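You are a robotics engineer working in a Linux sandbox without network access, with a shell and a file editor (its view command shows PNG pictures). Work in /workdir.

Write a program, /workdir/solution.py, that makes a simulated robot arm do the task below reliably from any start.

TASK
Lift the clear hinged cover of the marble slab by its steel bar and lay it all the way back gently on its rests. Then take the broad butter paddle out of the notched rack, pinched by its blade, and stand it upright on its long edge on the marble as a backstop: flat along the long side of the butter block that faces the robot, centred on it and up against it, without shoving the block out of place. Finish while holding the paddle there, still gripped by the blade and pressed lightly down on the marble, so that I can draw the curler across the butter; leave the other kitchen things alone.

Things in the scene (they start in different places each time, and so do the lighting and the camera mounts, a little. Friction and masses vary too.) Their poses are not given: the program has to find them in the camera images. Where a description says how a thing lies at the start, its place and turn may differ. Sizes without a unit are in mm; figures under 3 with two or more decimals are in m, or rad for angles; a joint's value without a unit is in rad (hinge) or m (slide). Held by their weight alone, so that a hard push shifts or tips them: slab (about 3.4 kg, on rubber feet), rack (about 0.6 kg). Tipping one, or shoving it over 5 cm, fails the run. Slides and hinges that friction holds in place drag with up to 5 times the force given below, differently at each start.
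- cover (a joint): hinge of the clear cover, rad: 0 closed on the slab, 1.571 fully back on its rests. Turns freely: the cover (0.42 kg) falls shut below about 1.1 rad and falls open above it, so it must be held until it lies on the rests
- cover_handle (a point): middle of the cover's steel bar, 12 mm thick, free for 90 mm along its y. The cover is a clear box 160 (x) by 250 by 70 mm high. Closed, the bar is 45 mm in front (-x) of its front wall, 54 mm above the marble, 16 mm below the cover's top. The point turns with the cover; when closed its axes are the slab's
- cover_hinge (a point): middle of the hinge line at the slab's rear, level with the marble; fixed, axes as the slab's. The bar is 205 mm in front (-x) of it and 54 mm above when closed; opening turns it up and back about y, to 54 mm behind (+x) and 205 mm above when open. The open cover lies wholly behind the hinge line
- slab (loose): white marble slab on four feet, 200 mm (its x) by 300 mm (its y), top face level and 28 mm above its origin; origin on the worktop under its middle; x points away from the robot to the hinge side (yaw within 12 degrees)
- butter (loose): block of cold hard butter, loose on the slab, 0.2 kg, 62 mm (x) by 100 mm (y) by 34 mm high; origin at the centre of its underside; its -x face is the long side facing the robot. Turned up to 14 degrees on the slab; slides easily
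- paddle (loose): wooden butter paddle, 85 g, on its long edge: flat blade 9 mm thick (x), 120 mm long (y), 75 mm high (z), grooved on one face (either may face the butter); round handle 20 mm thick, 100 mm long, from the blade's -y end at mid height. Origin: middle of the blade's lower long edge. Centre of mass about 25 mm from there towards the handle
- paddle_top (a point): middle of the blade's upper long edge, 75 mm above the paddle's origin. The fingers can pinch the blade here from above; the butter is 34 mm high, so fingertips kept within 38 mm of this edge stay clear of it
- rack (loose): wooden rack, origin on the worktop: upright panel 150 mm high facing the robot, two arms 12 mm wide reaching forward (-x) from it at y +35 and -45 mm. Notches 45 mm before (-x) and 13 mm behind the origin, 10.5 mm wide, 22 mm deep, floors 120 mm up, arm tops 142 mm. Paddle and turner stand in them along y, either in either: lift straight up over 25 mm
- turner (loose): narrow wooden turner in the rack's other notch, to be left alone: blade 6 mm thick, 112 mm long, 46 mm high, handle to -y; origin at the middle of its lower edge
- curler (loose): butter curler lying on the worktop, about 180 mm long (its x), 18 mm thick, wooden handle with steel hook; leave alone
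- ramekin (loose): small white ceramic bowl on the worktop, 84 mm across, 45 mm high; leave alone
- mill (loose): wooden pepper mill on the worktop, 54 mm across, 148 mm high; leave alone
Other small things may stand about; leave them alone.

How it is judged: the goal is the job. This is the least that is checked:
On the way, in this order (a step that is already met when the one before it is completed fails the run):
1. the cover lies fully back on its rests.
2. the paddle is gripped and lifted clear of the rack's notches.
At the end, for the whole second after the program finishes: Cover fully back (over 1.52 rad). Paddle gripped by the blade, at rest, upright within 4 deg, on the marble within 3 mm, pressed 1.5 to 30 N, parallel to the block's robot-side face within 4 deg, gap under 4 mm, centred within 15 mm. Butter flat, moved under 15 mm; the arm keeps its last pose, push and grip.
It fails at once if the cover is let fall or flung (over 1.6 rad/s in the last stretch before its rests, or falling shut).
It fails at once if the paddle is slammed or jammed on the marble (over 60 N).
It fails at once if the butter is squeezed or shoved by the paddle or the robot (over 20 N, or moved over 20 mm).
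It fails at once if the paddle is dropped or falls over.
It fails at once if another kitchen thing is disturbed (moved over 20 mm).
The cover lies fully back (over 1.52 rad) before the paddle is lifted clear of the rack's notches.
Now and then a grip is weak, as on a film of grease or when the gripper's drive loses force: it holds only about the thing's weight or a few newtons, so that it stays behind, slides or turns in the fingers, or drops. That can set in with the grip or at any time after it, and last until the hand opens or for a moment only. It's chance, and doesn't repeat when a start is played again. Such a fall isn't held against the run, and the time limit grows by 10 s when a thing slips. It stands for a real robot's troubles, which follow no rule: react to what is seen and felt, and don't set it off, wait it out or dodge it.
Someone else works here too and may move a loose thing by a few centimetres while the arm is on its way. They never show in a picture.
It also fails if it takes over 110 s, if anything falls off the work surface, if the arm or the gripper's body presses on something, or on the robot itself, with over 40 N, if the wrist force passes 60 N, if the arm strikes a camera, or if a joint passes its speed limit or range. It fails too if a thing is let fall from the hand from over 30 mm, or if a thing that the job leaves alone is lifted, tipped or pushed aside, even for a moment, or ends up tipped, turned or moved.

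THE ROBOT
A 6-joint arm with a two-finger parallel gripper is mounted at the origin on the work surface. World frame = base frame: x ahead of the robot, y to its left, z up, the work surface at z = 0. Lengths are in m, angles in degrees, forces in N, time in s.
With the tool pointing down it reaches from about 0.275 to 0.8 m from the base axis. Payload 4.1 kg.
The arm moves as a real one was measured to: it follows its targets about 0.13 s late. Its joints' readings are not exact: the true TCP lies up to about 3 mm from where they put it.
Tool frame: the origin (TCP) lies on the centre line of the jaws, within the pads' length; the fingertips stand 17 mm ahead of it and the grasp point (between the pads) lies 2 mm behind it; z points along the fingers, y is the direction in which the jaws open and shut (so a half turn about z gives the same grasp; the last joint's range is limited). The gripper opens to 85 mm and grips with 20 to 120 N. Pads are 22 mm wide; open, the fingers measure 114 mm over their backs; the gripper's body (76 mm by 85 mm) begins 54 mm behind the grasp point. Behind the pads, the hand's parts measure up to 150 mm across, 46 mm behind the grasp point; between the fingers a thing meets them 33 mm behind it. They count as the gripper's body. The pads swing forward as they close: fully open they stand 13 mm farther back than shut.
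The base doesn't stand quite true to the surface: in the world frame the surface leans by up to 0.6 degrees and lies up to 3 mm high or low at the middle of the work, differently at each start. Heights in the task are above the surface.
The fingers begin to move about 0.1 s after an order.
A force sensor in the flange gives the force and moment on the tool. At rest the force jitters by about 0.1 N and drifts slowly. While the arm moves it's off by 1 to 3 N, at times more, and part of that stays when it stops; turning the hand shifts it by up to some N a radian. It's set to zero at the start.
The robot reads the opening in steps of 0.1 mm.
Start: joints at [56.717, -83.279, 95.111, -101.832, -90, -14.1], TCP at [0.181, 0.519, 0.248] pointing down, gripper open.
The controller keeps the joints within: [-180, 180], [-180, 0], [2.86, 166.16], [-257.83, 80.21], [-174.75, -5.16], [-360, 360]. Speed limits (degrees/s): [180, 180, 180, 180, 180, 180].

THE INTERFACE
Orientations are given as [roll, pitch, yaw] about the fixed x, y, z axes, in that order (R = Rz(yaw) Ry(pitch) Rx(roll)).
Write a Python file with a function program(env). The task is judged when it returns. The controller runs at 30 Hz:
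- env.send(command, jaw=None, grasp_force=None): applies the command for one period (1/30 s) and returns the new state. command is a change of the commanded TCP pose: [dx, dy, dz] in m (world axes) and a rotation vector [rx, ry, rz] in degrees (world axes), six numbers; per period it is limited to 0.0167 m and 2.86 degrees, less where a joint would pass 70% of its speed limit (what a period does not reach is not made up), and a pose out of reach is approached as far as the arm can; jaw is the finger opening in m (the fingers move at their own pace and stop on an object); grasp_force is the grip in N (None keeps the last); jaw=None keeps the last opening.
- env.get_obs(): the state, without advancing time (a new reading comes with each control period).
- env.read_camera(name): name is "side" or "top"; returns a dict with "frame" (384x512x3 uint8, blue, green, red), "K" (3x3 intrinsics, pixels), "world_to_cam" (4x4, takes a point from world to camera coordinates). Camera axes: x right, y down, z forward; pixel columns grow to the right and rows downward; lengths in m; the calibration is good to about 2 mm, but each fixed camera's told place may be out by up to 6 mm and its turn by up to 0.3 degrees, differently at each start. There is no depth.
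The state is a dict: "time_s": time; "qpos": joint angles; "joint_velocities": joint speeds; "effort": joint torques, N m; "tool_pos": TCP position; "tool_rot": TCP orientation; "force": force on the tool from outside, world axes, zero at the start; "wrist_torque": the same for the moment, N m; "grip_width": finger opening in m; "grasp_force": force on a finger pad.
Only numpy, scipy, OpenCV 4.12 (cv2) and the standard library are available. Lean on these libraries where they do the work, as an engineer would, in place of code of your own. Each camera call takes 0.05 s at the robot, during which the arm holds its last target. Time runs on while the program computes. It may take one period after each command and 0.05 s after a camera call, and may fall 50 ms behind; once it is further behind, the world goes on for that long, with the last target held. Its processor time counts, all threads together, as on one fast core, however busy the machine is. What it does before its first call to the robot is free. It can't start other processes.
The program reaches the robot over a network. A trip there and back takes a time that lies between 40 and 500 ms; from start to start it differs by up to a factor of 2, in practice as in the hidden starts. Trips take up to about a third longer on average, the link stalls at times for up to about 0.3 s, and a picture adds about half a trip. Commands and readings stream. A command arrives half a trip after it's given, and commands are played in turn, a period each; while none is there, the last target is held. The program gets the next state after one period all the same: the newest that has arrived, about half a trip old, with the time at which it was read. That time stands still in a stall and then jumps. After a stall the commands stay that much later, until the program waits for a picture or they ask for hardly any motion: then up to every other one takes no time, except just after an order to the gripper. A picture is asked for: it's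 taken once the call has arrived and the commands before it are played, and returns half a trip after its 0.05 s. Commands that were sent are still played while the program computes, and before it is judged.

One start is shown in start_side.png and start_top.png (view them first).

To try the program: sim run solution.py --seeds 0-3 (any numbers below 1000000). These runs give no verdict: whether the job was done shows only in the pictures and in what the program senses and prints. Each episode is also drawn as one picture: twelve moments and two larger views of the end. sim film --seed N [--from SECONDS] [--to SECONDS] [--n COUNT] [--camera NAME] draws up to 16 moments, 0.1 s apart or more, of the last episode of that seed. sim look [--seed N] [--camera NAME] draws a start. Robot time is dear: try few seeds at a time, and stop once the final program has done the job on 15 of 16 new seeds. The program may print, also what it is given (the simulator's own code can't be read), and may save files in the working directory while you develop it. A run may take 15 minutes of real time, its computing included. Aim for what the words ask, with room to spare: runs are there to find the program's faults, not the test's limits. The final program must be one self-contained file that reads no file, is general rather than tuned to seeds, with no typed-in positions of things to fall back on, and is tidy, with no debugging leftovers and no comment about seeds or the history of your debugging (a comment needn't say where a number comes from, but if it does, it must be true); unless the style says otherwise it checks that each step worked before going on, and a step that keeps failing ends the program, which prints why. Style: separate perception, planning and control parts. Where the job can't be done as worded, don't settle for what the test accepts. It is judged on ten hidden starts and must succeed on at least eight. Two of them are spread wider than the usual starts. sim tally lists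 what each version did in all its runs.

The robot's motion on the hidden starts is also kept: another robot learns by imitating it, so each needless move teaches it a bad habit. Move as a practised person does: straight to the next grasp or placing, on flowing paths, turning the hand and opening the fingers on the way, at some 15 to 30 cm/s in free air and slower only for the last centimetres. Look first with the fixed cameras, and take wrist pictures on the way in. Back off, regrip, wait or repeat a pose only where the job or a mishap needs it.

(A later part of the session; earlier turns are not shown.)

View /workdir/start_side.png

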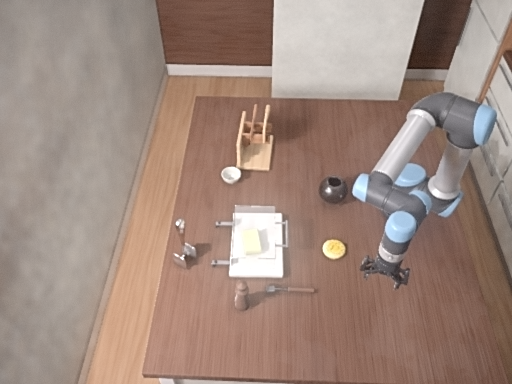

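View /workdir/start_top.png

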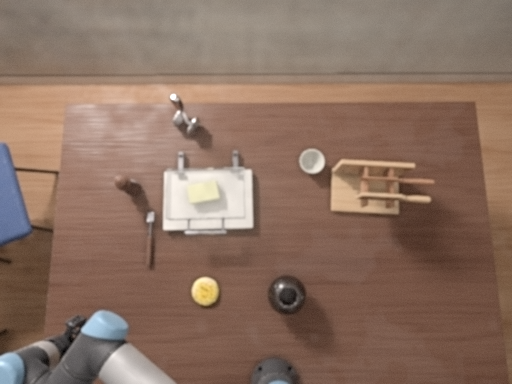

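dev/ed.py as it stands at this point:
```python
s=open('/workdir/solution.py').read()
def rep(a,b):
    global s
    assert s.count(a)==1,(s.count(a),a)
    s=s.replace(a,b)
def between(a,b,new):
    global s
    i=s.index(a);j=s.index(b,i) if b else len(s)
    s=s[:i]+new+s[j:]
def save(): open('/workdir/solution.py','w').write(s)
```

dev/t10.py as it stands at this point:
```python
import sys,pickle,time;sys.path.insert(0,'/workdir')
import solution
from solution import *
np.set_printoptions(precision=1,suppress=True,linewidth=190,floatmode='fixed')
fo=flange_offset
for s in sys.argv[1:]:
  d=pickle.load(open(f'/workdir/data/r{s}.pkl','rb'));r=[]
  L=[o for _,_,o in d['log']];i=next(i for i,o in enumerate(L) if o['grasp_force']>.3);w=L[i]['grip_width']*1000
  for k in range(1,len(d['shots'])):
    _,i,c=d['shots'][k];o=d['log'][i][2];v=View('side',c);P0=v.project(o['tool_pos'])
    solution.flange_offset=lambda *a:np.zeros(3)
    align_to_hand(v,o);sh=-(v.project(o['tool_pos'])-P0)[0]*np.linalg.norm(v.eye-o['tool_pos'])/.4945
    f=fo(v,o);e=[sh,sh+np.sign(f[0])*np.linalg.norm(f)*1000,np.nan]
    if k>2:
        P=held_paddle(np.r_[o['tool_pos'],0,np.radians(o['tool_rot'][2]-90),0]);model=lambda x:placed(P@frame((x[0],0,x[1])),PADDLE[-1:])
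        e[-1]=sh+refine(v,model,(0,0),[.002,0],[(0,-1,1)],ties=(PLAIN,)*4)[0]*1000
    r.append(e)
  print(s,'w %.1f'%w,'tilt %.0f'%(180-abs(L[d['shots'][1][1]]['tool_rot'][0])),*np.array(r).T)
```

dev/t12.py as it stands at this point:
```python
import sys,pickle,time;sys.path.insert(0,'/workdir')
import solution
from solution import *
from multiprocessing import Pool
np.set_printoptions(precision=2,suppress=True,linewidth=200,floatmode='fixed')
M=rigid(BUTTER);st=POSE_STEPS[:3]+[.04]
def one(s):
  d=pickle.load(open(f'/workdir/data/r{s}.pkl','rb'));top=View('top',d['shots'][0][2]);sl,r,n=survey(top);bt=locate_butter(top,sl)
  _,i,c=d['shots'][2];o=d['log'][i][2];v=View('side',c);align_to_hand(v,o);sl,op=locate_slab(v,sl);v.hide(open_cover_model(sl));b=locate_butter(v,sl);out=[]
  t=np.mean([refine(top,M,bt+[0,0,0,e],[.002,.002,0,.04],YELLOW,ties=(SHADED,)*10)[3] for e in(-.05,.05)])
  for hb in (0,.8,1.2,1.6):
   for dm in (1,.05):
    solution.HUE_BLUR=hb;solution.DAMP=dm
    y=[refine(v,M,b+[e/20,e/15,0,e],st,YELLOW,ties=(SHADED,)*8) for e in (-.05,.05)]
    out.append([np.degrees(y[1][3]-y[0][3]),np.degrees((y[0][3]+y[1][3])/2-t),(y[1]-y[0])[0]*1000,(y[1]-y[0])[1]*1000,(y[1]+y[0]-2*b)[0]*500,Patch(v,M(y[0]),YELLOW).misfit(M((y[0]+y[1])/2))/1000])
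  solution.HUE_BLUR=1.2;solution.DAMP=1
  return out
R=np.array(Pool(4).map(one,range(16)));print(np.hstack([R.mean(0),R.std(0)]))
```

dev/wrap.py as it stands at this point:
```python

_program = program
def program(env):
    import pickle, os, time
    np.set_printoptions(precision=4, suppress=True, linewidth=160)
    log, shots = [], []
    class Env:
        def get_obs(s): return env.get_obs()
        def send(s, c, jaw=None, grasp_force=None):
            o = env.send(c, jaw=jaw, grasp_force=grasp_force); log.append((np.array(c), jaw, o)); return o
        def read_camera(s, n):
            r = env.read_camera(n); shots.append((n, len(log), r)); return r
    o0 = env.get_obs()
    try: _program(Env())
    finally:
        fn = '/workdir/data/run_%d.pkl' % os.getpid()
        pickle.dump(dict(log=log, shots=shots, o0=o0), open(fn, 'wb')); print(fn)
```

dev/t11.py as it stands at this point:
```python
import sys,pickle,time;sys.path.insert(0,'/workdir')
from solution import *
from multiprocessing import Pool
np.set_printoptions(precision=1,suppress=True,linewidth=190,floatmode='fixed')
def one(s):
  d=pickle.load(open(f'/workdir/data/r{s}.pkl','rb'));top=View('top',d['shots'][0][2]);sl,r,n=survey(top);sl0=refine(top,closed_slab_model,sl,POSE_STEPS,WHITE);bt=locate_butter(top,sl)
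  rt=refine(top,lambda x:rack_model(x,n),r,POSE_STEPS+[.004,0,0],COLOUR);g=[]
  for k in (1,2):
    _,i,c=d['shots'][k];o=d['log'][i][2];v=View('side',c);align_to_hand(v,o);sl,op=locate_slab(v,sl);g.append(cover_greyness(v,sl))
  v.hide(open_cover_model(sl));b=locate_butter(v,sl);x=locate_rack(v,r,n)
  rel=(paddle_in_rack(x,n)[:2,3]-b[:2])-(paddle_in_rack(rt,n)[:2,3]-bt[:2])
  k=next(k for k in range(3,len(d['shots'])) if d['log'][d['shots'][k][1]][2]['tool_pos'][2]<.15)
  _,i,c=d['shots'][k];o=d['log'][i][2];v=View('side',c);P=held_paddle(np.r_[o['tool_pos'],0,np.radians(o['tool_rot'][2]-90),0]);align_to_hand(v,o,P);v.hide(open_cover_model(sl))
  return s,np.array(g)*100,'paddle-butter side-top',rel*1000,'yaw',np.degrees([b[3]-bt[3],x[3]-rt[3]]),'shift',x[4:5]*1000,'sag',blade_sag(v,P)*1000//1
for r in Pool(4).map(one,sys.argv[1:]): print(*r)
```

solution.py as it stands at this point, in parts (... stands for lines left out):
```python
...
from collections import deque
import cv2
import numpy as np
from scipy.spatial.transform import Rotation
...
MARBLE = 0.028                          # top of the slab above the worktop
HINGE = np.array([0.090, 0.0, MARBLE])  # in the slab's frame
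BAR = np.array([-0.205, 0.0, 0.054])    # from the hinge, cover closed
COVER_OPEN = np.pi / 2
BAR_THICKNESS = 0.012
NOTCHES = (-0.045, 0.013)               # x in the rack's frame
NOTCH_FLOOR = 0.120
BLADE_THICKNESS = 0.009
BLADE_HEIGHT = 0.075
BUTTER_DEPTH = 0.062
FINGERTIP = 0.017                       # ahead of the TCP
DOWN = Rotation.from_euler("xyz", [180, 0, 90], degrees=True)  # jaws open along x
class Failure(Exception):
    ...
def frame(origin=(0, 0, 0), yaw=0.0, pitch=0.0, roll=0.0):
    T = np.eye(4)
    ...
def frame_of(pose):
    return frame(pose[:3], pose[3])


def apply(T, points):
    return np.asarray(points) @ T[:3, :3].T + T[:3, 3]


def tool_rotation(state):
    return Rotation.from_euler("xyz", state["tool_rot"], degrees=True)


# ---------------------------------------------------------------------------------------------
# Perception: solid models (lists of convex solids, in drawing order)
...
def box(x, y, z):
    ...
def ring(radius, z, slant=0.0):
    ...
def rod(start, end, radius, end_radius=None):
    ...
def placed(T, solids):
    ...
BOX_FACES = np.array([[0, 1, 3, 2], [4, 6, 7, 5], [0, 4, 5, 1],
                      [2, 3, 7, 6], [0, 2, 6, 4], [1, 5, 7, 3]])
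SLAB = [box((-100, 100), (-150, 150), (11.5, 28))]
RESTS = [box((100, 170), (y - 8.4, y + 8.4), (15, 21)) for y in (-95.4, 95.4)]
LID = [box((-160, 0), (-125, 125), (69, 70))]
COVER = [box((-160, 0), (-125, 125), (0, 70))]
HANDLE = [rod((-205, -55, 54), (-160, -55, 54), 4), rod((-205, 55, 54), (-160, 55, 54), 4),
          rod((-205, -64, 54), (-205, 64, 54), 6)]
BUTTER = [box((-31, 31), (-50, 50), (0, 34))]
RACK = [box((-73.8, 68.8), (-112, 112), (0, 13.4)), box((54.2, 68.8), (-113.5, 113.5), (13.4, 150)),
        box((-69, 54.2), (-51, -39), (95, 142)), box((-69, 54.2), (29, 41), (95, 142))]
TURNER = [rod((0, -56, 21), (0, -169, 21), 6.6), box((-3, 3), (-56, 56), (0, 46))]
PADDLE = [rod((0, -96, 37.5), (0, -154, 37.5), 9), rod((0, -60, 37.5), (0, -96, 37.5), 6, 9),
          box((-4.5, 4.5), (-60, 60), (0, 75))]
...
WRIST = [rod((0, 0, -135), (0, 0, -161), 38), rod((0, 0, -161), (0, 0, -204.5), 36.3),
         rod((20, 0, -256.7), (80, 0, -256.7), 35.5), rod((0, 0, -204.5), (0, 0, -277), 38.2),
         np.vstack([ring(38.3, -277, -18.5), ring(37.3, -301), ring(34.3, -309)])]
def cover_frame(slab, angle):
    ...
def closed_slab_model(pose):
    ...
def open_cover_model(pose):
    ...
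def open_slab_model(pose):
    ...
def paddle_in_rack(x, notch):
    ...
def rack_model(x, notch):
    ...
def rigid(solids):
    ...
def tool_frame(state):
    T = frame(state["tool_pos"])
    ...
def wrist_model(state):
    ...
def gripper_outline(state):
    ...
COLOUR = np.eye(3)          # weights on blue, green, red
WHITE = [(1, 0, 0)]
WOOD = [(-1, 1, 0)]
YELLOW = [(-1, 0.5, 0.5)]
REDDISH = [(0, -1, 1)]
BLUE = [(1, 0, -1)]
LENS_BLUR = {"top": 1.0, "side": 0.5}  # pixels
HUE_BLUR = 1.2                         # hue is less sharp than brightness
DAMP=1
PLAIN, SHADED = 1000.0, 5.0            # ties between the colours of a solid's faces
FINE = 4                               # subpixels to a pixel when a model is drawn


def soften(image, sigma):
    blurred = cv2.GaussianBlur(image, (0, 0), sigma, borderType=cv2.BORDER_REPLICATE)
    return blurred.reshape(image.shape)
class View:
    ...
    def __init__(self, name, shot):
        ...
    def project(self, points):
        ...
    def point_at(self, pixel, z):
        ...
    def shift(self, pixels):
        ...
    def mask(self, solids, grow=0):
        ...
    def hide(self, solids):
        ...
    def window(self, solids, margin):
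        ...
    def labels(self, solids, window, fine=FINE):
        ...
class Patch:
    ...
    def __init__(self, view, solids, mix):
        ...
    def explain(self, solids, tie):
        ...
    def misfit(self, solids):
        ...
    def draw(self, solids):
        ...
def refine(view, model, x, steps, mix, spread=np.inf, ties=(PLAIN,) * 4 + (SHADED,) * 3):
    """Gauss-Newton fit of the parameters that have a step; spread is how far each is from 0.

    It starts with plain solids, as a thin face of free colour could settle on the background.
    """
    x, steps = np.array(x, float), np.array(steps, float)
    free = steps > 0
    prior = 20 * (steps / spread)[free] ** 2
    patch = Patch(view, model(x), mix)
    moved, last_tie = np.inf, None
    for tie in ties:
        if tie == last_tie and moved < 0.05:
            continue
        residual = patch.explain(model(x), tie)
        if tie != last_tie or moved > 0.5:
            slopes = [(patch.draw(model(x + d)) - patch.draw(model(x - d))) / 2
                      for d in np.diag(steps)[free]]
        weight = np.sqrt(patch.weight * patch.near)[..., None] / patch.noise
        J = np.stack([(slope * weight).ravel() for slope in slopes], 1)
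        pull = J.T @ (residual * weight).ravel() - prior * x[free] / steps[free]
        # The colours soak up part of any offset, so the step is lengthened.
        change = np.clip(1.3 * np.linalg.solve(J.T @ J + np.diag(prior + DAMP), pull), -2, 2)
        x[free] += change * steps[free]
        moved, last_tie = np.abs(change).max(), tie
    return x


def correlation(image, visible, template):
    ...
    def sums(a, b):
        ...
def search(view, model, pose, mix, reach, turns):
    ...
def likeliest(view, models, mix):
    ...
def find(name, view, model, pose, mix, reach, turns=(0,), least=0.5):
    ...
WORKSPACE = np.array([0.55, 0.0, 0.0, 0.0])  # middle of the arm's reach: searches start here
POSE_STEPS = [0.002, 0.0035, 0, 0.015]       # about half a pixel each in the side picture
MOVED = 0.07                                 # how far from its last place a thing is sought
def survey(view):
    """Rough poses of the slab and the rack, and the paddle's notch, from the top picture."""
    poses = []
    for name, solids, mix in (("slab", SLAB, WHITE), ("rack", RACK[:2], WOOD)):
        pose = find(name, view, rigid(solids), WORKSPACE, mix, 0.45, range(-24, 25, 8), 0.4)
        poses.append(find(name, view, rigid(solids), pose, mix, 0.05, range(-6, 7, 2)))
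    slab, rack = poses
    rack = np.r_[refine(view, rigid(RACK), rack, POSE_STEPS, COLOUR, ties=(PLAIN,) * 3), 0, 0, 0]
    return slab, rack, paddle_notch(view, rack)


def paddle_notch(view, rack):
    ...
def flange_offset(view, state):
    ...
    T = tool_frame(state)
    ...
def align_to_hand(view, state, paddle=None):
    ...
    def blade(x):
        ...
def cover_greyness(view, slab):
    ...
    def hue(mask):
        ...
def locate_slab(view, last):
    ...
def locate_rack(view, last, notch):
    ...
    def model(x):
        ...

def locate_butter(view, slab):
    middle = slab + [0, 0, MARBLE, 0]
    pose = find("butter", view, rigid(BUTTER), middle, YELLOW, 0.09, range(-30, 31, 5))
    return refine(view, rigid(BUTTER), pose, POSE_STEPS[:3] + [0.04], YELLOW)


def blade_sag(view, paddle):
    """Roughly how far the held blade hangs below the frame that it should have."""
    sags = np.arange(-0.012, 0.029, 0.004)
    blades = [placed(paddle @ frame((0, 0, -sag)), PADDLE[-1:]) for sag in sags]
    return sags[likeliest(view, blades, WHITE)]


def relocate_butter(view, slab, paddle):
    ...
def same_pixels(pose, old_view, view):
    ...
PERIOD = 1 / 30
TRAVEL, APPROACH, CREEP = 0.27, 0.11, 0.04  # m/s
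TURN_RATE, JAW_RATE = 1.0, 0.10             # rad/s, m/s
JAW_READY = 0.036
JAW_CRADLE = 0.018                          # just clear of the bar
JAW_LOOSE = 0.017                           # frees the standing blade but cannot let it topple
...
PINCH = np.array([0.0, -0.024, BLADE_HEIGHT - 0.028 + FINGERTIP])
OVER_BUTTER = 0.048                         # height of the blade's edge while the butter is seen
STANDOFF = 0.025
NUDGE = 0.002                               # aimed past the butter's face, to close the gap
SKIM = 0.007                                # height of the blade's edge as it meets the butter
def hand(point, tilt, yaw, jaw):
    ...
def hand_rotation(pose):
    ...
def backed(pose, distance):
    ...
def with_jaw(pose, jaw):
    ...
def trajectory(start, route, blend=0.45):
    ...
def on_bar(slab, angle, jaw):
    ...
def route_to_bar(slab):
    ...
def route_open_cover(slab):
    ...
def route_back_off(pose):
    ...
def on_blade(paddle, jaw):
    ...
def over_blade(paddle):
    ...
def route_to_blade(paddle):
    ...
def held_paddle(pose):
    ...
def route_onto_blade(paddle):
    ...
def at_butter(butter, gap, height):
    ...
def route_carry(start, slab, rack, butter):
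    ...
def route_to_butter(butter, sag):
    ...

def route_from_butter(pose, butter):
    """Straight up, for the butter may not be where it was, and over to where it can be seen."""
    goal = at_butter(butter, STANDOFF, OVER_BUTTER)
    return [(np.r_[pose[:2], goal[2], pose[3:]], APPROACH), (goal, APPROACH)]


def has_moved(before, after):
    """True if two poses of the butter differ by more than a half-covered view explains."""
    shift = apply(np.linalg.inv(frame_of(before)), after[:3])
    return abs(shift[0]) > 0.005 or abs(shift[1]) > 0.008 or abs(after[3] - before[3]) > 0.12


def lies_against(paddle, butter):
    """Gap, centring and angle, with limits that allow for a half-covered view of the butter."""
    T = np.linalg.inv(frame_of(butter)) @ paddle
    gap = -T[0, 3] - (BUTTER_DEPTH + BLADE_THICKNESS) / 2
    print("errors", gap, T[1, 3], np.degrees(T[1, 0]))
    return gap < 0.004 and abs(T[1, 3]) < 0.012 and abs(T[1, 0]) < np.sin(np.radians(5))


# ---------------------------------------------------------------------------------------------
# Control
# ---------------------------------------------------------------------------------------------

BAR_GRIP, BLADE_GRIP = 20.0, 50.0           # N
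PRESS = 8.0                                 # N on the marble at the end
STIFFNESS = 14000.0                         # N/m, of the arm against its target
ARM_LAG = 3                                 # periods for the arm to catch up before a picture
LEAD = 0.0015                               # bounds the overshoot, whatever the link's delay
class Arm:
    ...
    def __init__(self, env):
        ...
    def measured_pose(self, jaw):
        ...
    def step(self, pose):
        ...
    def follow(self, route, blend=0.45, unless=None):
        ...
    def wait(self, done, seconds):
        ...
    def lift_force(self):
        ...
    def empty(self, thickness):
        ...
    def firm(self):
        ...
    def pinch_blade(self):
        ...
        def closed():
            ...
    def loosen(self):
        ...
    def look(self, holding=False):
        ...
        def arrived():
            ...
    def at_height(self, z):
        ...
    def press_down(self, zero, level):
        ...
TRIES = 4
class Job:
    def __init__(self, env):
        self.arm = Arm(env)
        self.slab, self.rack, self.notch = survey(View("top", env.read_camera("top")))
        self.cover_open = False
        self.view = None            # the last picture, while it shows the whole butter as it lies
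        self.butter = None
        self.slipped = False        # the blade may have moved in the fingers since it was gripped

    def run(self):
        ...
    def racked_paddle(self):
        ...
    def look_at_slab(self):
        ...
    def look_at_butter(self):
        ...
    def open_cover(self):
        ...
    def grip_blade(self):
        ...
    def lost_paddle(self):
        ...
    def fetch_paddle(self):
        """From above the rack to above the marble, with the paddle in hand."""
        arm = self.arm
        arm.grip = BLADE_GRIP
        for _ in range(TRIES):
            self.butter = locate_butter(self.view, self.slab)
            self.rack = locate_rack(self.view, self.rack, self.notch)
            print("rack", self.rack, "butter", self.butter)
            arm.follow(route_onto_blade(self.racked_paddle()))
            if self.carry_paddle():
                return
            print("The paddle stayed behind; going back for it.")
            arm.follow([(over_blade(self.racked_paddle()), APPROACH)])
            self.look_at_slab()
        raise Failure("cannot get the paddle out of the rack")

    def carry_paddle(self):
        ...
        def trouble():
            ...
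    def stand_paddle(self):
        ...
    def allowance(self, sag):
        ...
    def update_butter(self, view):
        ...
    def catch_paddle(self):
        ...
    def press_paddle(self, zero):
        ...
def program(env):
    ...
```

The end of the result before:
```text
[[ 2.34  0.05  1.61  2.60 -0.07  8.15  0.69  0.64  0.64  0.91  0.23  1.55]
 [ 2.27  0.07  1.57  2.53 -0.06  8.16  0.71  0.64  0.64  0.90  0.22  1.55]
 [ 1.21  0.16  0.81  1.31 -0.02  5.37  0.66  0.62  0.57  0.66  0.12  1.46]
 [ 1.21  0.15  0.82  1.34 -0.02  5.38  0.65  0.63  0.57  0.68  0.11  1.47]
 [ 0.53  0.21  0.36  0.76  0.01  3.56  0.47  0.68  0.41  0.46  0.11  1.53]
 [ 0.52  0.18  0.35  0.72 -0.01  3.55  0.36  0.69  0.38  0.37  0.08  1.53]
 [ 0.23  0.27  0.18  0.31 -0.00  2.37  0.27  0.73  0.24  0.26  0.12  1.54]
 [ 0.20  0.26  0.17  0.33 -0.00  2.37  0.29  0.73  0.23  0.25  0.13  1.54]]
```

```bash
cd /workdir/dev; sed -i 's/for hb in (0,.8,1.2,1.6)/for hb in (1.6,1.9,2.2,2.6)/; s/for dm in (1,.05)/for dm in (1,)/' t12.py; OPENBLAS_NUM_THREADS=1 python3 t12.py
python3 - <<'E'
from ed import *
rep("HUE_BLUR = 1.2                         # hue is less sharp than brightness\nDAMP=1\n","HUE_BLUR = 1.8                         # pixels: hue is less sharp than brightness\n")
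rep("prior + DAMP","prior + 1")
rep("likeliest(view, blades, WHITE)","likeliest(view, blades, REDDISH)")
save()
E
OPENBLAS_NUM_THREADS=1 python3 t11.py $(seq 0 15); python3 t10.py $(seq 0 15)
```

```text
[[ 0.23  0.27  0.18  0.31 -0.00  2.37  0.27  0.73  0.24  0.26  0.12  1.54]
 [ 0.08  0.35  0.07  0.13  0.00  2.03  0.19  0.81  0.14  0.15  0.13  1.48]
 [-0.05  0.37  0.01  0.01 -0.01  2.22  0.19  0.84  0.07  0.12  0.14  1.42]
 [ 0.05  0.54  0.00 -0.00  0.02  3.18  0.48  1.01  0.21  0.33  0.20  1.40]]
0 [ 1.1 90.5] paddle-butter side-top [3.2 5.0] yaw [-1.5  0.5] shift [-0.1] sag -8.0
1 [-1.4 81.0] paddle-butter side-top [0.5 4.0] yaw [-0.6 -0.4] shift [0.2] sag -12.0
2 [ 0.0 93.7] paddle-butter side-top [-0.1  4.5] yaw [-0.0  0.2] shift [1.6] sag 0.0
3 [ 1.9 87.0] paddle-butter side-top [-0.6  2.7] yaw [ 1.1 -0.2] shift [1.2] sag 0.0
4 [ 4.0 90.9] paddle-butter side-top [2.9 0.1] yaw [2.3 0.3] shift [2.9] sag -8.0
5 [ 0.7 88.3] paddle-butter side-top [4.1 2.8] yaw [ 1.2 -0.2] shift [0.2] sag 0.0
6 [-5.3 85.4] paddle-butter side-top [-4.3  4.0] yaw [ 0.1 -0.5] shift [-3.2] sag -12.0
7 [ 2.2 85.0] paddle-butter side-top [1.2 6.0] yaw [-0.1 -0.1] shift [1.0] sag -8.0
8 [12.2 85.4] paddle-butter side-top [1.6 0.1] yaw [2.0 0.2] shift [-3.1] sag 0.0
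9 [ 5.5 88.7] paddle-butter side-top [ 6.1 -3.7] yaw [-0.3 -0.1] shift [-0.2] sag 4.0
10 [10.4 79.8] paddle-butter side-top [2.3 2.8] yaw [0.2 0.2] shift [2.6] sag -8.0
11 [ 9.2 80.5] paddle-butter side-top [0.2 2.6] yaw [ 0.2 -0.6] shift [-1.8] sag 0.0
12 [ 5.7 79.1] paddle-butter side-top [ 3.5 -1.6] yaw [ 0.6 -0.7] shift [-11.3] sag 0.0
13 [ 2.0 83.2] paddle-butter side-top [4.4 4.6] yaw [ 0.7 -1.2] shift [-2.8] sag -8.0
14 [ 3.2 84.5] paddle-butter side-top [1.0 3.5] yaw [-0.8  0.0] shift [0.8] sag -4.0
15 [ 0.5 83.5] paddle-butter side-top [2.2 0.8] yaw [ 1.1 -1.1] shift [-0.1] sag -8.0
0 w 16.4 tilt 36 [-6.7 -6.1 -4.3 -4.5] [-5.2 -4.5 -3.0 -2.9] [ nan  nan -1.5 -2.8]
1 w 15.4 tilt 38 [-0.0 -1.0  1.6  0.9] [-1.7 -2.1  1.5  1.6] [ nan  nan  0.5 -1.8]
2 w 17.0 tilt 38 [11.8 12.9 13.8 13.6] [12.8 13.6 14.2 14.6] [ nan  nan 14.4 13.9]
3 w 21.8 tilt 38 [-2.8 -1.9 -0.4 -0.2] [-1.6 -2.0  0.5  0.9] [nan nan 1.5 0.8]
4 w 14.9 tilt 36 [-0.7  1.4  1.4  1.6] [0.3 2.7 2.0 2.1] [nan nan 3.3 3.2]
5 w 15.2 tilt 38 [1.9 1.2 5.8 5.3] [1.0 2.4 5.7 4.6] [nan nan 5.0 5.2]
6 w 19.1 tilt 37 [-5.3 -4.5 -2.6 -3.2] [-1.3 -2.2  2.1  2.6] [nan nan 2.8 3.3]
7 w 16.6 tilt 38 [0.0 3.9 2.9 3.4 3.3] [1.4 4.8 4.8 5.2 5.0] [nan nan 4.7 3.9 3.9]
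8 w 15.5 tilt 38 [-8.0 -7.4 -6.2 -6.5] [-4.5 -4.7 -4.7 -2.8] [ nan  nan -3.9 -4.3]
9 w 15.5 tilt 38 [3.3 6.0 5.8 5.7] [3.1 6.0 6.7 6.9] [nan nan 5.3 1.2]
10 w 15.5 tilt 38 [-4.2 -2.7 -2.0 -2.3] [-3.2 -1.1 -1.0 -1.3] [ nan  nan -1.9 -1.5]
11 w 18.6 tilt 38 [4.7 8.2 9.0 8.6] [5.5 8.2 9.1 8.3] [nan nan 9.6 8.6]
12 w 15.8 tilt 38 [ 4.8 10.5  9.6  8.8] [ 2.7  9.3 11.4  7.3] [nan nan 8.8 7.4]
13 w 15.5 tilt 38 [-6.7 -4.9 -2.4 -3.2] [-7.5 -4.1 -3.6 -4.4] [ nan  nan -1.6 -2.8]
14 w 17.3 tilt 38 [4.9 6.6 6.5 6.1] [4.6 6.7 6.3 6.7] [nan nan 6.3 4.4]
15 w 16.7 tilt 38 [-6.6 -7.6 -3.4 -2.7 -0.9 -1.9] [-7.8 -6.4 -5.4 -2.0 -0.2 -3.7] [ nan  nan -3.6 -4.8 -1.4 -5.2]
```

```bash
cd /workdir/dev; python3 - <<'E'
from ed import *
import ed,re
rep('''    """Rough poses of the slab and the rack, and the paddle's notch, from the top picture."""''','''    """The layout in the top picture: slab, rack, the paddle's notch, butter relative to slab."""''')
rep('''    return slab, rack, paddle_notch(view, rack)''','''    slab = refine(view, closed_slab_model, slab, POSE_STEPS, WHITE, ties=(PLAIN,) * 3)
    return slab, rack, paddle_notch(view, rack), relative(slab, locate_butter(view, slab))''')
rep('''def tool_rotation(state):''','''def relative(base, pose):
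    """The pose in the frame of another."""
    return np.r_[apply(np.linalg.inv(frame_of(base)), pose[:3]), pose[3] - base[3]]


def tool_rotation(state):''')
between("def has_moved","def lies_against","")
rep('''def blade_sag(''','''def has_moved(before, after):
    """True if two poses of the butter differ by more than two views of it would."""
    return np.any(np.abs(relative(before, after)) > [0.005, 0.009, np.inf, 0.11])


def with_top_yaw(butter, slab, first_on_slab):
    """The top camera sees the butter's turn best, so it counts while the butter lies as it did."""
    on_slab = relative(slab, butter)
    if has_moved(first_on_slab, on_slab):
        return butter
    return butter + [0, 0, 0, 0.6 * (first_on_slab[3] - on_slab[3])]


def blade_sag(''')
rep('''        self.slab, self.rack, self.notch = survey(View("top", env.read_camera("top")))''','''        top = View("top", env.read_camera("top"))
        self.slab, self.rack, self.notch, self.butter_on_slab = survey(top)''')
rep('''            self.butter = locate_butter(self.view, self.slab)
''','''            self.butter = with_top_yaw(locate_butter(self.view, self.slab), self.slab,
                                       self.butter_on_slab)
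''')
ed.s=re.sub(r' *print\("(slab|rack|sag|hover|force|errors)",.*\n','',ed.s)
save()
E
python3 - <<'E'
s=open('/workdir/dev/wrap.py').read()
s=s.replace("    o0 = env.get_obs()\n",'''    o0 = env.get_obs()
    G = globals()
    def spy(name, show):
        f = G[name]
        def g(*a, **k):
            r = f(*a, **k); print('  .', name, show(a, r)); return r
        G[name] = g
    spy('locate_slab', lambda a, r: r); spy('locate_rack', lambda a, r: (r, r[:2] - a[1][:2]))
    spy('has_moved', lambda a, r: (relative(*a), bool(r))); spy('blade_sag', lambda a, r: round(r, 3))
    spy('lies_against', lambda a, r: (relative(a[1], np.r_[a[0][:3, 3], np.arctan2(a[0][1, 0], a[0][0, 0])]) + [.0355, 0, 0, 0], 'Fz', np.round(log[-1][2]['force'][2] - log[shots[-2][1]][2]['force'][2], 1), bool(r)))
''')
open('/workdir/dev/wrap.py','w').write(s)
E
sed -i 's/sl,r,n=survey(top)/sl,r,n,rel0=survey(top)/; s/;b=locate_butter(v,sl);x=/;b=locate_butter(v,sl);e=relative(rel0,relative(sl,b));x=/; s/^  return s,/  return s,e[:2]*1000,/' t11.py; OPENBLAS_NUM_THREADS=1 python3 t11.py $(seq 0 15) | cut -c1-20; cat ../solution.py; awk 'length>100' ../solution.py
```

```text
0 [-1.3  0.2] [ 1.3 
1 [-0.5  4.2] [-1.7 
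2 [-1.7  1.6] [ 0.0 
3 [0.8 0.4] [ 1.9 87
4 [-1.2  1.0] [ 4.0 
5 [ 0.2 -0.3] [ 0.7 
6 [-0.1 -0.4] [-5.3 
7 [-0.6  0.2] [ 2.2 
8 [-1.3  2.5] [12.2 
9 [-2.6  0.8] [ 5.5 
10 [-0.9  0.3] [10.4
11 [-0.8 -1.8] [ 9.2
12 [-0.5  0.9] [ 5.7
13 [-1.2  0.3] [ 2.0
14 [-2.0  0.6] [ 3.2
15 [-1.7  2.4] [ 0.5
"""Open the slab's cover, then hold the butter paddle upright against the butter.

Perception fits simple solid models to the pictures. The top camera gives the layout. Just
before each contact one side picture shows both the wrist and the target, so that the errors
of the camera's and the arm's calibration cancel. Heights are finally found by touch.

A thing's pose is [x, y, z, yaw]; the hand's is [x, y, z, tilt, yaw, jaw]. Units are m, rad, N
and s, except that the solid models are written in mm.
"""
from collections import deque

import cv2
import numpy as np
from scipy.spatial.transform import Rotation

cv2.setNumThreads(1)

MARBLE = 0.028                          # top of the slab above the worktop
HINGE = np.array([0.090, 0.0, MARBLE])  # in the slab's frame
BAR = np.array([-0.205, 0.0, 0.054])    # from the hinge, cover closed
COVER_OPEN = np.pi / 2
BAR_THICKNESS = 0.012
NOTCHES = (-0.045, 0.013)               # x in the rack's frame
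NOTCH_FLOOR = 0.120
BLADE_THICKNESS = 0.009
BLADE_HEIGHT = 0.075
BUTTER_DEPTH = 0.062
FINGERTIP = 0.017                       # ahead of the TCP
DOWN = Rotation.from_euler("xyz", [180, 0, 90], degrees=True)  # jaws open along x


class Failure(Exception):
    """A step did not work; the message says why."""


def frame(origin=(0, 0, 0), yaw=0.0, pitch=0.0, roll=0.0):
    T = np.eye(4)
    T[:3, :3] = Rotation.from_euler("xyz", [roll, pitch, yaw]).as_matrix()
    T[:3, 3] = origin
    return T


def frame_of(pose):
    return frame(pose[:3], pose[3])


def apply(T, points):
    return np.asarray(points) @ T[:3, :3].T + T[:3, 3]


def relative(base, pose):
    """The pose in the frame of another."""
    return np.r_[apply(np.linalg.inv(frame_of(base)), pose[:3]), pose[3] - base[3]]


def tool_rotation(state):
    return Rotation.from_euler("xyz", state["tool_rot"], degrees=True)


# ---------------------------------------------------------------------------------------------
# Perception: solid models (lists of convex solids, in drawing order)
# ---------------------------------------------------------------------------------------------

def box(x, y, z):
    return np.array([(a, b, c) for a in x for b in y for c in z], float) / 1000


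def ring(radius, z, slant=0.0):
    a = np.arange(16) * np.pi / 8
    return np.c_[radius * np.cos(a), radius * np.sin(a), z + slant * np.cos(a)] / 1000


def rod(start, end, radius, end_radius=None):
    across = np.linalg.svd(np.subtract([end], [start]))[2][1:]
    ends = ((start, radius), (end, end_radius or radius))
    return np.vstack([np.divide(p, 1000) + ring(r, 0)[:, :2] @ across for p, r in ends])


def placed(T, solids):
    return [apply(T, solid) for solid in solids]


BOX_FACES = np.array([[0, 1, 3, 2], [4, 6, 7, 5], [0, 4, 5, 1],
                      [2, 3, 7, 6], [0, 2, 6, 4], [1, 5, 7, 3]])
SLAB = [box((-100, 100), (-150, 150), (11.5, 28))]
RESTS = [box((100, 170), (y - 8.4, y + 8.4), (15, 21)) for y in (-95.4, 95.4)]
LID = [box((-160, 0), (-125, 125), (69, 70))]
COVER = [box((-160, 0), (-125, 125), (0, 70))]
HANDLE = [rod((-205, -55, 54), (-160, -55, 54), 4), rod((-205, 55, 54), (-160, 55, 54), 4),
          rod((-205, -64, 54), (-205, 64, 54), 6)]
BUTTER = [box((-31, 31), (-50, 50), (0, 34))]
RACK = [box((-73.8, 68.8), (-112, 112), (0, 13.4)), box((54.2, 68.8), (-113.5, 113.5), (13.4, 150)),
        box((-69, 54.2), (-51, -39), (95, 142)), box((-69, 54.2), (29, 41), (95, 142))]
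TURNER = [rod((0, -56, 21), (0, -169, 21), 6.6), box((-3, 3), (-56, 56), (0, 46))]
PADDLE = [rod((0, -96, 37.5), (0, -154, 37.5), 9), rod((0, -60, 37.5), (0, -96, 37.5), 6, 9),
          box((-4.5, 4.5), (-60, 60), (0, 75))]
# Tool z, with x along the link to the previous joint: coupling, flange, link, housing, blue cap.
WRIST = [rod((0, 0, -135), (0, 0, -161), 38), rod((0, 0, -161), (0, 0, -204.5), 36.3),
         rod((20, 0, -256.7), (80, 0, -256.7), 35.5), rod((0, 0, -204.5), (0, 0, -277), 38.2),
         np.vstack([ring(38.3, -277, -18.5), ring(37.3, -301), ring(34.3, -309)])]


def cover_frame(slab, angle):
    return frame_of(slab) @ frame(HINGE, pitch=angle)


def closed_slab_model(pose):
    cover = cover_frame(pose, 0)
    return (placed(frame_of(pose), RESTS) + placed(cover, LID)
            + placed(frame_of(pose), SLAB) + placed(cover, HANDLE))


def open_cover_model(pose):
    return placed(cover_frame(pose, COVER_OPEN), COVER + HANDLE)


def open_slab_model(pose):
    return placed(frame_of(pose), SLAB) + open_cover_model(pose)


def paddle_in_rack(x, notch):
    """x is the rack's pose, then the paddle's shift and lean, then the turner's shift."""
    return frame_of(x) @ frame((NOTCHES[notch], x[4], NOTCH_FLOOR), pitch=x[5])


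def rack_model(x, notch):
    turner = frame_of(x) @ frame((NOTCHES[1 - notch], x[6], NOTCH_FLOOR))
    return (placed(frame_of(x), RACK) + placed(turner, TURNER)
            + placed(paddle_in_rack(x, notch), PADDLE))


def rigid(solids):
    return lambda pose: placed(frame_of(pose), solids)


def tool_frame(state):
    T = frame(state["tool_pos"])
    T[:3, :3] = tool_rotation(state).as_matrix()
    return T


def wrist_model(state):
    return placed(tool_frame(state) @ frame(yaw=np.pi - np.radians(state["qpos"][5])), WRIST)


def gripper_outline(state):
    half = state["grip_width"] * 500
    solids = [box((-30, 30), (-42, 42), (-140, -65))]
    for side in (-1, 1):
        solids += [box((-11, 11), (side * half, side * (half + 12)), (-30, 17)),
                   box((-16, 16), (side * half, side * (half + 36)), (-60, -20)),
                   box((-16, 16), (side * 20, side * 66), (-95, -50))]
    return placed(tool_frame(state), solids)


# ---------------------------------------------------------------------------------------------
# Perception: fitting a model to a picture
# ---------------------------------------------------------------------------------------------

COLOUR = np.eye(3)          # weights on blue, green, red
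WHITE = [(1, 0, 0)]
WOOD = [(-1, 1, 0)]
YELLOW = [(-1, 0.5, 0.5)]
REDDISH = [(0, -1, 1)]
BLUE = [(1, 0, -1)]
LENS_BLUR = {"top": 1.0, "side": 0.5}  # pixels
HUE_BLUR = 1.8                         # pixels: hue is less sharp than brightness
PLAIN, SHADED = 1000.0, 5.0            # ties between the colours of a solid's faces
FINE = 4                               # subpixels to a pixel when a model is drawn


def soften(image, sigma):
    blurred = cv2.GaussianBlur(image, (0, 0), sigma, borderType=cv2.BORDER_REPLICATE)
    return blurred.reshape(image.shape)


class View:
    """One picture, its projection, and which of its pixels are not covered by the hand."""

    def __init__(self, name, shot):
        self.image = shot["frame"].astype(np.float32)
        self.P = shot["K"] @ shot["world_to_cam"][:3]
        self.eye = np.linalg.inv(shot["world_to_cam"])[:3, 3]
        self.blur = LENS_BLUR[name]
        self.size = np.array(self.image.shape[1::-1])
        self.free = np.ones(self.image.shape[:2], np.float32)

    def project(self, points):
        q = np.asarray(points) @ self.P[:, :3].T + self.P[:, 3]
        return q[..., :2] / q[..., 2:]

    def point_at(self, pixel, z):
        ray = np.linalg.solve(self.P[:, :3], np.r_[pixel, 1])
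        return self.eye + ray * (z - self.eye[2]) / ray[2]

    def shift(self, pixels):
        self.P[:2] += np.outer(pixels, self.P[2])

    def mask(self, solids, grow=0):
        covered = np.uint8(self.labels(solids, (np.zeros(2, int), self.size), 1) > 0)
        return cv2.dilate(covered, np.ones((2 * grow + 1,) * 2, np.uint8)) > 0

    def hide(self, solids):
        self.free[self.mask(solids, 1)] = 0

    def window(self, solids, margin):
        pixels = self.project(np.vstack(solids))
        lo = np.clip(pixels.min(0) - margin, 0, self.size - 2).astype(int)
        return lo, np.clip(pixels.max(0) + margin + 1, lo + 2, self.size).astype(int)

    def labels(self, solids, window, fine=FINE):
        """Draw the solids, with a label for each visible box face and each rounded solid."""
        lo, hi = window
        out = np.zeros(((hi - lo) * fine)[::-1], np.uint8)
        for i, solid in enumerate(solids):
            pixels = np.rint(((self.project(solid) - lo + 0.5) * fine - 0.5) * 16).astype(np.int32)
            if len(solid) > 8:
                cv2.fillConvexPoly(out, cv2.convexHull(pixels), 1 + 3 * i, shift=4)
                continue
            centres = solid[BOX_FACES].mean(1)
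            facing = ((centres - solid.mean(0)) * (self.eye - centres)).sum(1) > 0
            for f in np.flatnonzero(facing):
                cv2.fillConvexPoly(out, pixels[BOX_FACES[f]], int(1 + 3 * i + f // 2), shift=4)
        return out


class Patch:
    """The pixels around a model, explained as flat-coloured faces on a smooth background."""

    def __init__(self, view, solids, mix):
        self.view = view
        self.window = lo, hi = view.window(solids, 7)
        area = np.s_[lo[1]:hi[1], lo[0]:hi[0]]
        self.image = soften(view.image[area] @ np.float32(mix).T, 0.6)
        self.free = self.weight = view.free[area]
        self.sigma = np.linalg.norm([view.blur, 0.6, HUE_BLUR if np.sum(mix) == 0 else 0])
        h, w = self.free.shape
        self.cell = np.arange(h * FINE)[:, None] // FINE * w + np.arange(w * FINE) // FINE

    def explain(self, solids, tie):
        """Estimate the face colours and the background; return what is left unexplained.

        tie says how strongly the faces of one solid are drawn to a common colour.
        """
        h, w = self.free.shape
        n = 3 * len(solids) + 1
        counts = np.bincount((self.cell * n + self.view.labels(solids, self.window)).ravel(),
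                             minlength=h * w * n)
        cover = soften(counts.reshape(h, w, n).astype(np.float32) / FINE ** 2, self.sigma)
        outside = cover[..., :1]
        clear = (outside > 0.992) * self.free[..., None]
        self.ground = ((soften(self.image * clear, 2.5) + 1e-4 * self.image.mean((0, 1)))
                       / (soften(clear, 2.5) + 1e-4))
        self.near = (outside[..., 0] < 0.995) & (self.free > 0)
        if self.near.sum() < 20:
            raise Failure("the thing looked for is out of the camera's sight")
        A = cover[..., 1:].reshape(h * w, -1)
        b = (self.image - outside * self.ground).reshape(h * w, -1)
        weight = self.weight.reshape(-1, 1)
        alike = tie * np.kron(np.eye(len(solids)), np.eye(3) - 1 / 3) + 1e-4 * np.eye(n - 1)
        colours = np.float32(np.linalg.solve(A.T @ (weight * A) + alike, A.T @ (weight * b)))
        self.palette = np.zeros((256, 1, b.shape[1] + 1), np.float32)
        self.palette[0, 0, -1] = 1
        self.palette[1:n, 0, :-1] = colours
        residual = (b - A @ colours).reshape(self.image.shape)
        error = np.sqrt((residual ** 2).mean(2))
        self.noise = max(1.5 * float(np.median(error[self.near])), 1.0)
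        self.weight = self.free / (1 + (error / (2.5 * self.noise)) ** 2)
        return residual

    def misfit(self, solids):
        self.weight = self.free
        return float((self.explain(solids, SHADED) ** 2 * self.free[..., None]).sum())

    def draw(self, solids):
        labels = self.view.labels(solids, self.window)
        fine = cv2.LUT(cv2.merge([labels] * self.palette.shape[2]), self.palette)
        image = soften(cv2.resize(fine, self.free.shape[::-1], interpolation=cv2.INTER_AREA),
                       self.sigma)
        return image[..., :-1] + image[..., -1:] * self.ground


def refine(view, model, x, steps, mix, spread=np.inf, ties=(PLAIN,) * 4 + (SHADED,) * 3):
    """Gauss-Newton fit of the parameters that have a step; spread is how far each is from 0.

    It starts with plain solids, as a thin face of free colour could settle on the background.
    """
    x, steps = np.array(x, float), np.array(steps, float)
    free = steps > 0
    prior = 20 * (steps / spread)[free] ** 2
    patch = Patch(view, model(x), mix)
    moved, last_tie = np.inf, None
    for tie in ties:
        if tie == last_tie and moved < 0.05:
            continue
        residual = patch.explain(model(x), tie)
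        if tie != last_tie or moved > 0.5:
            slopes = [(patch.draw(model(x + d)) - patch.draw(model(x - d))) / 2
                      for d in np.diag(steps)[free]]
        weight = np.sqrt(patch.weight * patch.near)[..., None] / patch.noise
        J = np.stack([(slope * weight).ravel() for slope in slopes], 1)
        pull = J.T @ (residual * weight).ravel() - prior * x[free] / steps[free]
        # The colours soak up part of any offset, so the step is lengthened.
        change = np.clip(1.3 * np.linalg.solve(J.T @ J + np.diag(prior + 1), pull), -2, 2)
        x[free] += change * steps[free]
        moved, last_tie = np.abs(change).max(), tie
    return x


def correlation(image, visible, template):
    """Normalised correlation of the template with the image's visible pixels."""
    def sums(a, b):
        return cv2.matchTemplate(a, b, cv2.TM_CCORR)

    image = (image - image.mean()) * visible
    ones = np.ones_like(template)
    n = np.maximum(sums(visible, ones), 1)
    i, t = sums(image, ones), sums(visible, template)
    spread = ((sums(image ** 2, ones) - i * i / n).clip(1)
              * (sums(visible, template ** 2) - t * t / n).clip(1))
    return (sums(image, template) - i * t / n) / np.sqrt(spread) * (t > 0.3 * template.sum())


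def search(view, model, pose, mix, reach, turns):
    """Slide the model's outline over the picture within reach (m) and turns (degrees)."""
    feature = view.image @ np.float32(mix[0])
    centre = view.project(pose[:3])
    lo, hi = view.window([pose[:3] + reach * box((-1000, 1000), (-1000, 1000), (0, 0))], 0)
    best_score, best = -1.0, pose
    for turn in np.radians(turns):
        trial = np.array(pose, float)
        trial[3] += turn
        window = view.window(model(trial), 4)
        outline = np.float32(view.labels(model(trial), window, 2) > 0)
        outline = soften(cv2.resize(outline, None, fx=0.5, fy=0.5, interpolation=cv2.INTER_AREA), 1)
        a = np.maximum(window[0] + lo - centre - 1, 0).astype(int)
        b = (window[1] + hi - centre + 1).astype(int)
        area = np.s_[a[1]:b[1], a[0]:b[0]]
        if view.free[area].all():
            scores = cv2.matchTemplate(feature[area], outline, cv2.TM_CCOEFF_NORMED)
        else:
            scores = correlation(feature[area], view.free[area], outline)
        _, score, _, at = cv2.minMaxLoc(scores)
        if score > best_score:
            trial[:3] = view.point_at(centre + a + at - window[0], pose[2])
            best_score, best = score, trial
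    return best_score, best


def likeliest(view, models, mix):
< truncated lines 367-625 >
...(paddle):
    return [(backed(over_blade(paddle), 0.025), TRAVEL), (over_blade(paddle), TRAVEL)]


def held_paddle(pose):
    """The frame that the paddle should have in the hand."""
    return frame(pose[:3], pose[4]) @ frame(-PINCH)


def route_onto_blade(paddle):
    grasp = on_blade(paddle, JAW_READY)
    return [(backed(grasp, 0.042), APPROACH), (with_jaw(grasp, 0.024), APPROACH),
            (with_jaw(grasp, 0), CREEP)]


def at_butter(butter, gap, height):
    """The hand that holds the blade at this gap from the butter and height above the marble."""
    offset = (-(BUTTER_DEPTH + BLADE_THICKNESS) / 2 - gap, 0, height)
    return on_blade(frame_of(butter) @ frame(offset), 0)


def route_carry(start, slab, rack, butter):
    """Up out of the notches, round the open cover, and down once the handle is past the rack."""
    lifted = backed(start, 0.075)
    goal = at_butter(butter, STANDOFF, OVER_BUTTER)
    route = [(backed(start, 0.018), CREEP), (lifted, 0.18)]
    to_slab = np.linalg.inv(frame_of(slab))
    a, b = apply(to_slab, [lifted[:3], goal[:3]])
    corner = np.array([HINGE[0] - 0.045, -0.240, a[2]])
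    if np.interp(corner[1], [a[1], b[1]], [a[0], b[0]]) > corner[0]:
        corner[1] = max(corner[1], a[1])
        route.append((np.r_[apply(frame_of(slab), corner), 0, slab[3], 0], TRAVEL))
    last = route[-1][0]
    a, b = apply(np.linalg.inv(frame_of(rack)), [last[:3], goal[:3]])
    share = np.interp(0.27, [a[1], b[1]], [0, 1]) if a[1] < b[1] else 1
    clear = last + max(share, 0.3) * (goal - last)
    clear[2] = lifted[2]
    return route + [(clear, TRAVEL), (goal, 0.22)]


def route_to_butter(butter, sag):
    """Down in front of the butter and up to its face, the blade hanging lower by sag."""
    return [(at_butter(butter, 0.012, max(OVER_BUTTER - 0.006, sag + 0.020)), APPROACH),
            (at_butter(butter, 0.007, sag + SKIM + 0.004), APPROACH),
            (at_butter(butter, -NUDGE, sag + SKIM), 0.025)]


def route_from_butter(pose, butter):
    """Straight up, for the butter may not be where it was, and over to where it can be seen."""
    goal = at_butter(butter, STANDOFF, OVER_BUTTER)
    return [(np.r_[pose[:2], goal[2], pose[3:]], APPROACH), (goal, APPROACH)]


def lies_against(paddle, butter):
    """Gap, centring and angle, with limits that allow for a half-covered view of the butter."""
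    T = np.linalg.inv(frame_of(butter)) @ paddle
    gap = -T[0, 3] - (BUTTER_DEPTH + BLADE_THICKNESS) / 2
    return gap < 0.004 and abs(T[1, 3]) < 0.012 and abs(T[1, 0]) < np.sin(np.radians(5))


# ---------------------------------------------------------------------------------------------
# Control
# ---------------------------------------------------------------------------------------------

BAR_GRIP, BLADE_GRIP = 20.0, 50.0           # N
PRESS = 8.0                                 # N on the marble at the end
STIFFNESS = 14000.0                         # N/m, of the arm against its target
ARM_LAG = 3                                 # periods for the arm to catch up before a picture
LEAD = 0.0015                               # bounds the overshoot, whatever the link's delay


class Arm:
    """Streams hand poses to the robot and keeps its latest readings."""

    def __init__(self, env):
        self.env = env
        self.state = env.get_obs()
        self.pose = self.measured_pose(self.state["grip_width"])
        self.velocity = np.zeros(6)
        self.grip = BAR_GRIP
        self.recent = deque([self.state], maxlen=3)

    def measured_pose(self, jaw):
        yaw, pitch, _ = (tool_rotation(self.state) * DOWN.inv()).as_euler("ZYX")
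        return hand(self.state["tool_pos"], -pitch, yaw, jaw)

    def step(self, pose):
        turn = (hand_rotation(pose) * hand_rotation(self.pose).inv()).as_rotvec(degrees=True)
        self.state = self.env.send(np.r_[pose[:3] - self.pose[:3], turn], jaw=float(pose[5]),
                                   grasp_force=self.grip)
        self.velocity = pose - self.pose
        self.pose = np.array(pose)
        self.recent.append(self.state)

    def follow(self, route, blend=0.45, unless=None):
        """Run a route; brake and return False if unless() comes true on the way."""
        for pose in trajectory(self.pose, route, blend):
            self.step(pose)
            if unless and unless():
                velocity = with_jaw(self.velocity, 0)
                for share in np.linspace(0.85, 0, 7):
                    self.step(self.pose + share * velocity)
                return False
        return True

    def wait(self, done, seconds):
        for _ in range(round(seconds / PERIOD)):
            if done():
                return True
            self.step(self.pose)
        return done()

    def lift_force(self):
        return np.mean([state["force"][2] for state in self.recent])

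    def empty(self, thickness):
        return self.state["grip_width"] < thickness - 0.004

    def firm(self):
        return self.state["grasp_force"] > 0.8 * BLADE_GRIP

    def pinch_blade(self):
        """Close gently; True once the fingers hold the blade firmly."""
        def closed():
            return self.firm() and self.state["grip_width"] < BLADE_THICKNESS + 0.002

        self.follow([(with_jaw(self.pose, 0), CREEP)], blend=0.15)
        self.wait(lambda: closed() or self.empty(BLADE_THICKNESS), 1.2)
        return closed() and not self.empty(BLADE_THICKNESS)

    def loosen(self):
        """Open just clear of the blade, and wait until the fingers have done so."""
        self.step(with_jaw(self.pose, max(self.state["grip_width"], 0)))
        self.follow([(with_jaw(self.pose, JAW_LOOSE), CREEP)], blend=0.15)
        self.wait(lambda: self.state["grip_width"] > JAW_LOOSE - 0.003, 1.2)

    def look(self, holding=False):
        """A side picture, its projection corrected by the wrist that it shows."""
        def arrived():
            return np.linalg.norm(self.state["tool_pos"] - self.pose[:3]) < 0.002

        for _ in range(ARM_LAG):
            self.step(self.pose)
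        view = View("side", self.env.read_camera("side"))
        self.recent.clear()
        self.step(self.pose)
        if not self.wait(arrived, 1.5):  # a command was cut short at a limit of the arm
            self.pose = self.measured_pose(self.pose[5])
        align_to_hand(view, self.state, held_paddle(self.pose) if holding else None)
        return view

    def at_height(self, z):
        return np.r_[self.pose[:2], z, self.pose[3:]]

    def press_down(self, zero, level):
        """Sink until the support, expected at this level, pushes back; then lean on it lightly.

        False if the blade gives way in the fingers instead.
        """
        while self.lift_force() - zero < 0.55 * PRESS:
            height = self.state["tool_pos"][2]
            if height < level - (0.006 if self.firm() else 0.001):
                return False
            lower = max(self.pose[2] - 0.010 * PERIOD, height - LEAD)
            self.step(self.at_height(min(lower, self.pose[2])))
        self.follow([(self.at_height(self.state["tool_pos"][2] - PRESS / STIFFNESS), CREEP)], 0.15)
        return True


# ---------------------------------------------------------------------------------------------
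# The job
# ---------------------------------------------------------------------------------------------

TRIES = 4


class Job:
    def __init__(self, env):
        self.arm = Arm(env)
        top = View("top", env.read_camera("top"))
        self.slab, self.rack, self.notch, self.butter_on_slab = survey(top)
        self.cover_open = False
        self.view = None            # the last picture, while it shows the whole butter as it lies
        self.butter = None
        self.slipped = False        # the blade may have moved in the fingers since it was gripped

    def run(self):
        self.open_cover()
        self.fetch_paddle()
        self.stand_paddle()

    def racked_paddle(self):
        return paddle_in_rack(self.rack, self.notch)

    def look_at_slab(self):
        self.view = self.arm.look()
        self.slab, self.cover_open = locate_slab(self.view, self.slab)
        if self.cover_open:
            self.view.hide(open_cover_model(self.slab))

    def look_at_butter(self):
        view = self.arm.look(holding=True)
        view.hide(open_cover_model(self.slab))
        return view

    def open_cover(self):
        """Ends above the paddle, with a picture that shows the cover open."""
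        arm = self.arm
        for _ in range(TRIES):
            arm.follow(route_to_bar(self.slab))
            self.look_at_slab()
            if not self.cover_open and not arm.follow(route_open_cover(self.slab), 0.35,
                                                      lambda: arm.empty(BAR_THICKNESS)):
                print("The bar slipped from the fingers.")
                arm.follow(route_back_off(arm.pose))
                continue
            arm.follow(route_back_off(arm.pose) + route_to_blade(self.racked_paddle()))
            self.look_at_slab()
            if self.cover_open:
                return
        raise Failure("the cover does not stay open")

    def grip_blade(self):
        """False if there is nothing between the fingers."""
        for _ in range(TRIES):
            if self.arm.pinch_blade():
                self.slipped = False
                return True
            if self.arm.empty(BLADE_THICKNESS):
                return False
            self.arm.loosen()
        raise Failure("cannot get a firm grip on the blade")

    def lost_paddle(self):
        """Note a fading grip, and tell whether the paddle is gone."""
        self.slipped |= not self.arm.firm()
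        return self.arm.empty(BLADE_THICKNESS)

    def fetch_paddle(self):
        """From above the rack to above the marble, with the paddle in hand."""
        arm = self.arm
        arm.grip = BLADE_GRIP
        for _ in range(TRIES):
            self.butter = with_top_yaw(locate_butter(self.view, self.slab), self.slab,
                                       self.butter_on_slab)
            self.rack = locate_rack(self.view, self.rack, self.notch)
            arm.follow(route_onto_blade(self.racked_paddle()))
            if self.carry_paddle():
                return
            print("The paddle stayed behind; going back for it.")
            arm.follow([(over_blade(self.racked_paddle()), APPROACH)])
            self.look_at_slab()
        raise Failure("cannot get the paddle out of the rack")

    def carry_paddle(self):
        """Grip the blade and carry it; False if the hand comes away from the rack empty."""
        arm = self.arm
        grasp = arm.pose

        def trouble():
            in_notch = np.linalg.norm(arm.pose[:3] - grasp[:3]) < 0.013
            return self.lost_paddle() or (self.slipped and in_notch)

        for _ in range(TRIES):
            if not self.grip_blade():
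                return False
            if arm.follow(route_carry(grasp, self.slab, self.rack, self.butter), unless=trouble):
                return True
            if self.lost_paddle():
                if np.linalg.norm(arm.state["tool_pos"][:2] - grasp[:2]) > 0.06:
                    raise Failure("the paddle fell on the way, and cannot be pinched lying flat")
                return False
            print("The grip faded while the paddle was still in the rack; gripping again.")
            arm.follow([(grasp, CREEP)], 0.25)
            arm.loosen()
        raise Failure("the grip on the blade keeps fading")

    def stand_paddle(self):
        """From above the marble, stand the paddle against the butter and press it down."""
        arm = self.arm
        for _ in range(2 * TRIES):
            view = self.look_at_butter()
            zero = arm.lift_force()
            sag = blade_sag(view, held_paddle(arm.pose))
            self.slipped |= sag > 0.010
            if self.lost_paddle():
                self.catch_paddle()
            elif not self.update_butter(view):
                print("The butter has been moved; following it.")
            elif not arm.follow(route_to_butter(self.butter, self.allowance(sag)), 0.35,
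                                self.lost_paddle):
                self.catch_paddle()
            elif self.press_paddle(zero):
                return
            arm.follow(route_from_butter(arm.pose, self.butter), 0.3)
        raise Failure("the paddle does not come to lie against the butter")

    def allowance(self, sag):
        """Extra height for a blade that has slid down and is now held too firmly to slide back."""
        return max(sag, 0) + 0.005 if self.slipped and self.arm.firm() else 0

    def update_butter(self, view):
        """Keep to the earlier, whole view of the butter if that still holds; False if not."""
        earlier, self.view = self.view, None
        seen = relocate_butter(view, self.slab, held_paddle(self.arm.pose))
        known = seen if earlier is None else same_pixels(self.butter, earlier, view)
        moved = has_moved(known, seen)
        self.butter = seen if moved else known
        return not moved

    def catch_paddle(self):
        """The blade slid out just above the marble: grip it again if it landed on its edge."""
        arm = self.arm
        print("The paddle slid out over the marble; feeling for it below.")
        above = arm.measured_pose(JAW_READY)
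        below = np.r_[above[:2], at_butter(self.butter, 0, 0.002)[2], above[3:]]
        arm.follow([(above, APPROACH)], 0.25)
        zero = arm.lift_force()
        if not (arm.follow([(below, CREEP / 3)], 0.25, lambda: arm.lift_force() - zero > PRESS / 2)
                and self.grip_blade()):
            raise Failure("the paddle fell over on the marble, and cannot be pinched lying flat")

    def press_paddle(self, zero):
        """Press the blade on the marble, gripping anew if it has slid; True if it lies right."""
        arm = self.arm
        level = at_butter(self.butter, 0, 0)[2]
        for _ in range(TRIES):
            if arm.press_down(zero, level) and not self.lost_paddle() and not self.slipped:
                view, paddle = self.look_at_butter(), held_paddle(arm.pose)
                if arm.firm() and 0.4 * PRESS < arm.lift_force() - zero < 2.5 * PRESS:
                    return lies_against(paddle, relocate_butter(view, self.slab, paddle))
            print("The blade slid in the fingers; gripping it again where it stands.")
            arm.loosen()
            arm.follow([(arm.at_height(level + 0.001), CREEP)], 0.2)
            if not self.grip_blade():
                raise Failure("the paddle is no longer between the fingers")
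        raise Failure("the paddle keeps sliding in the fingers when it is pressed down")


def program(env):
    try:
        Job(env).run()
    except Failure as failure:
        print(f"Stopped: {failure}.")
             (with_jaw(backed(grasp, 0.003), JAW_CRADLE), 0.07), (with_jaw(grasp, JAW_CRADLE), 0.02)]
```

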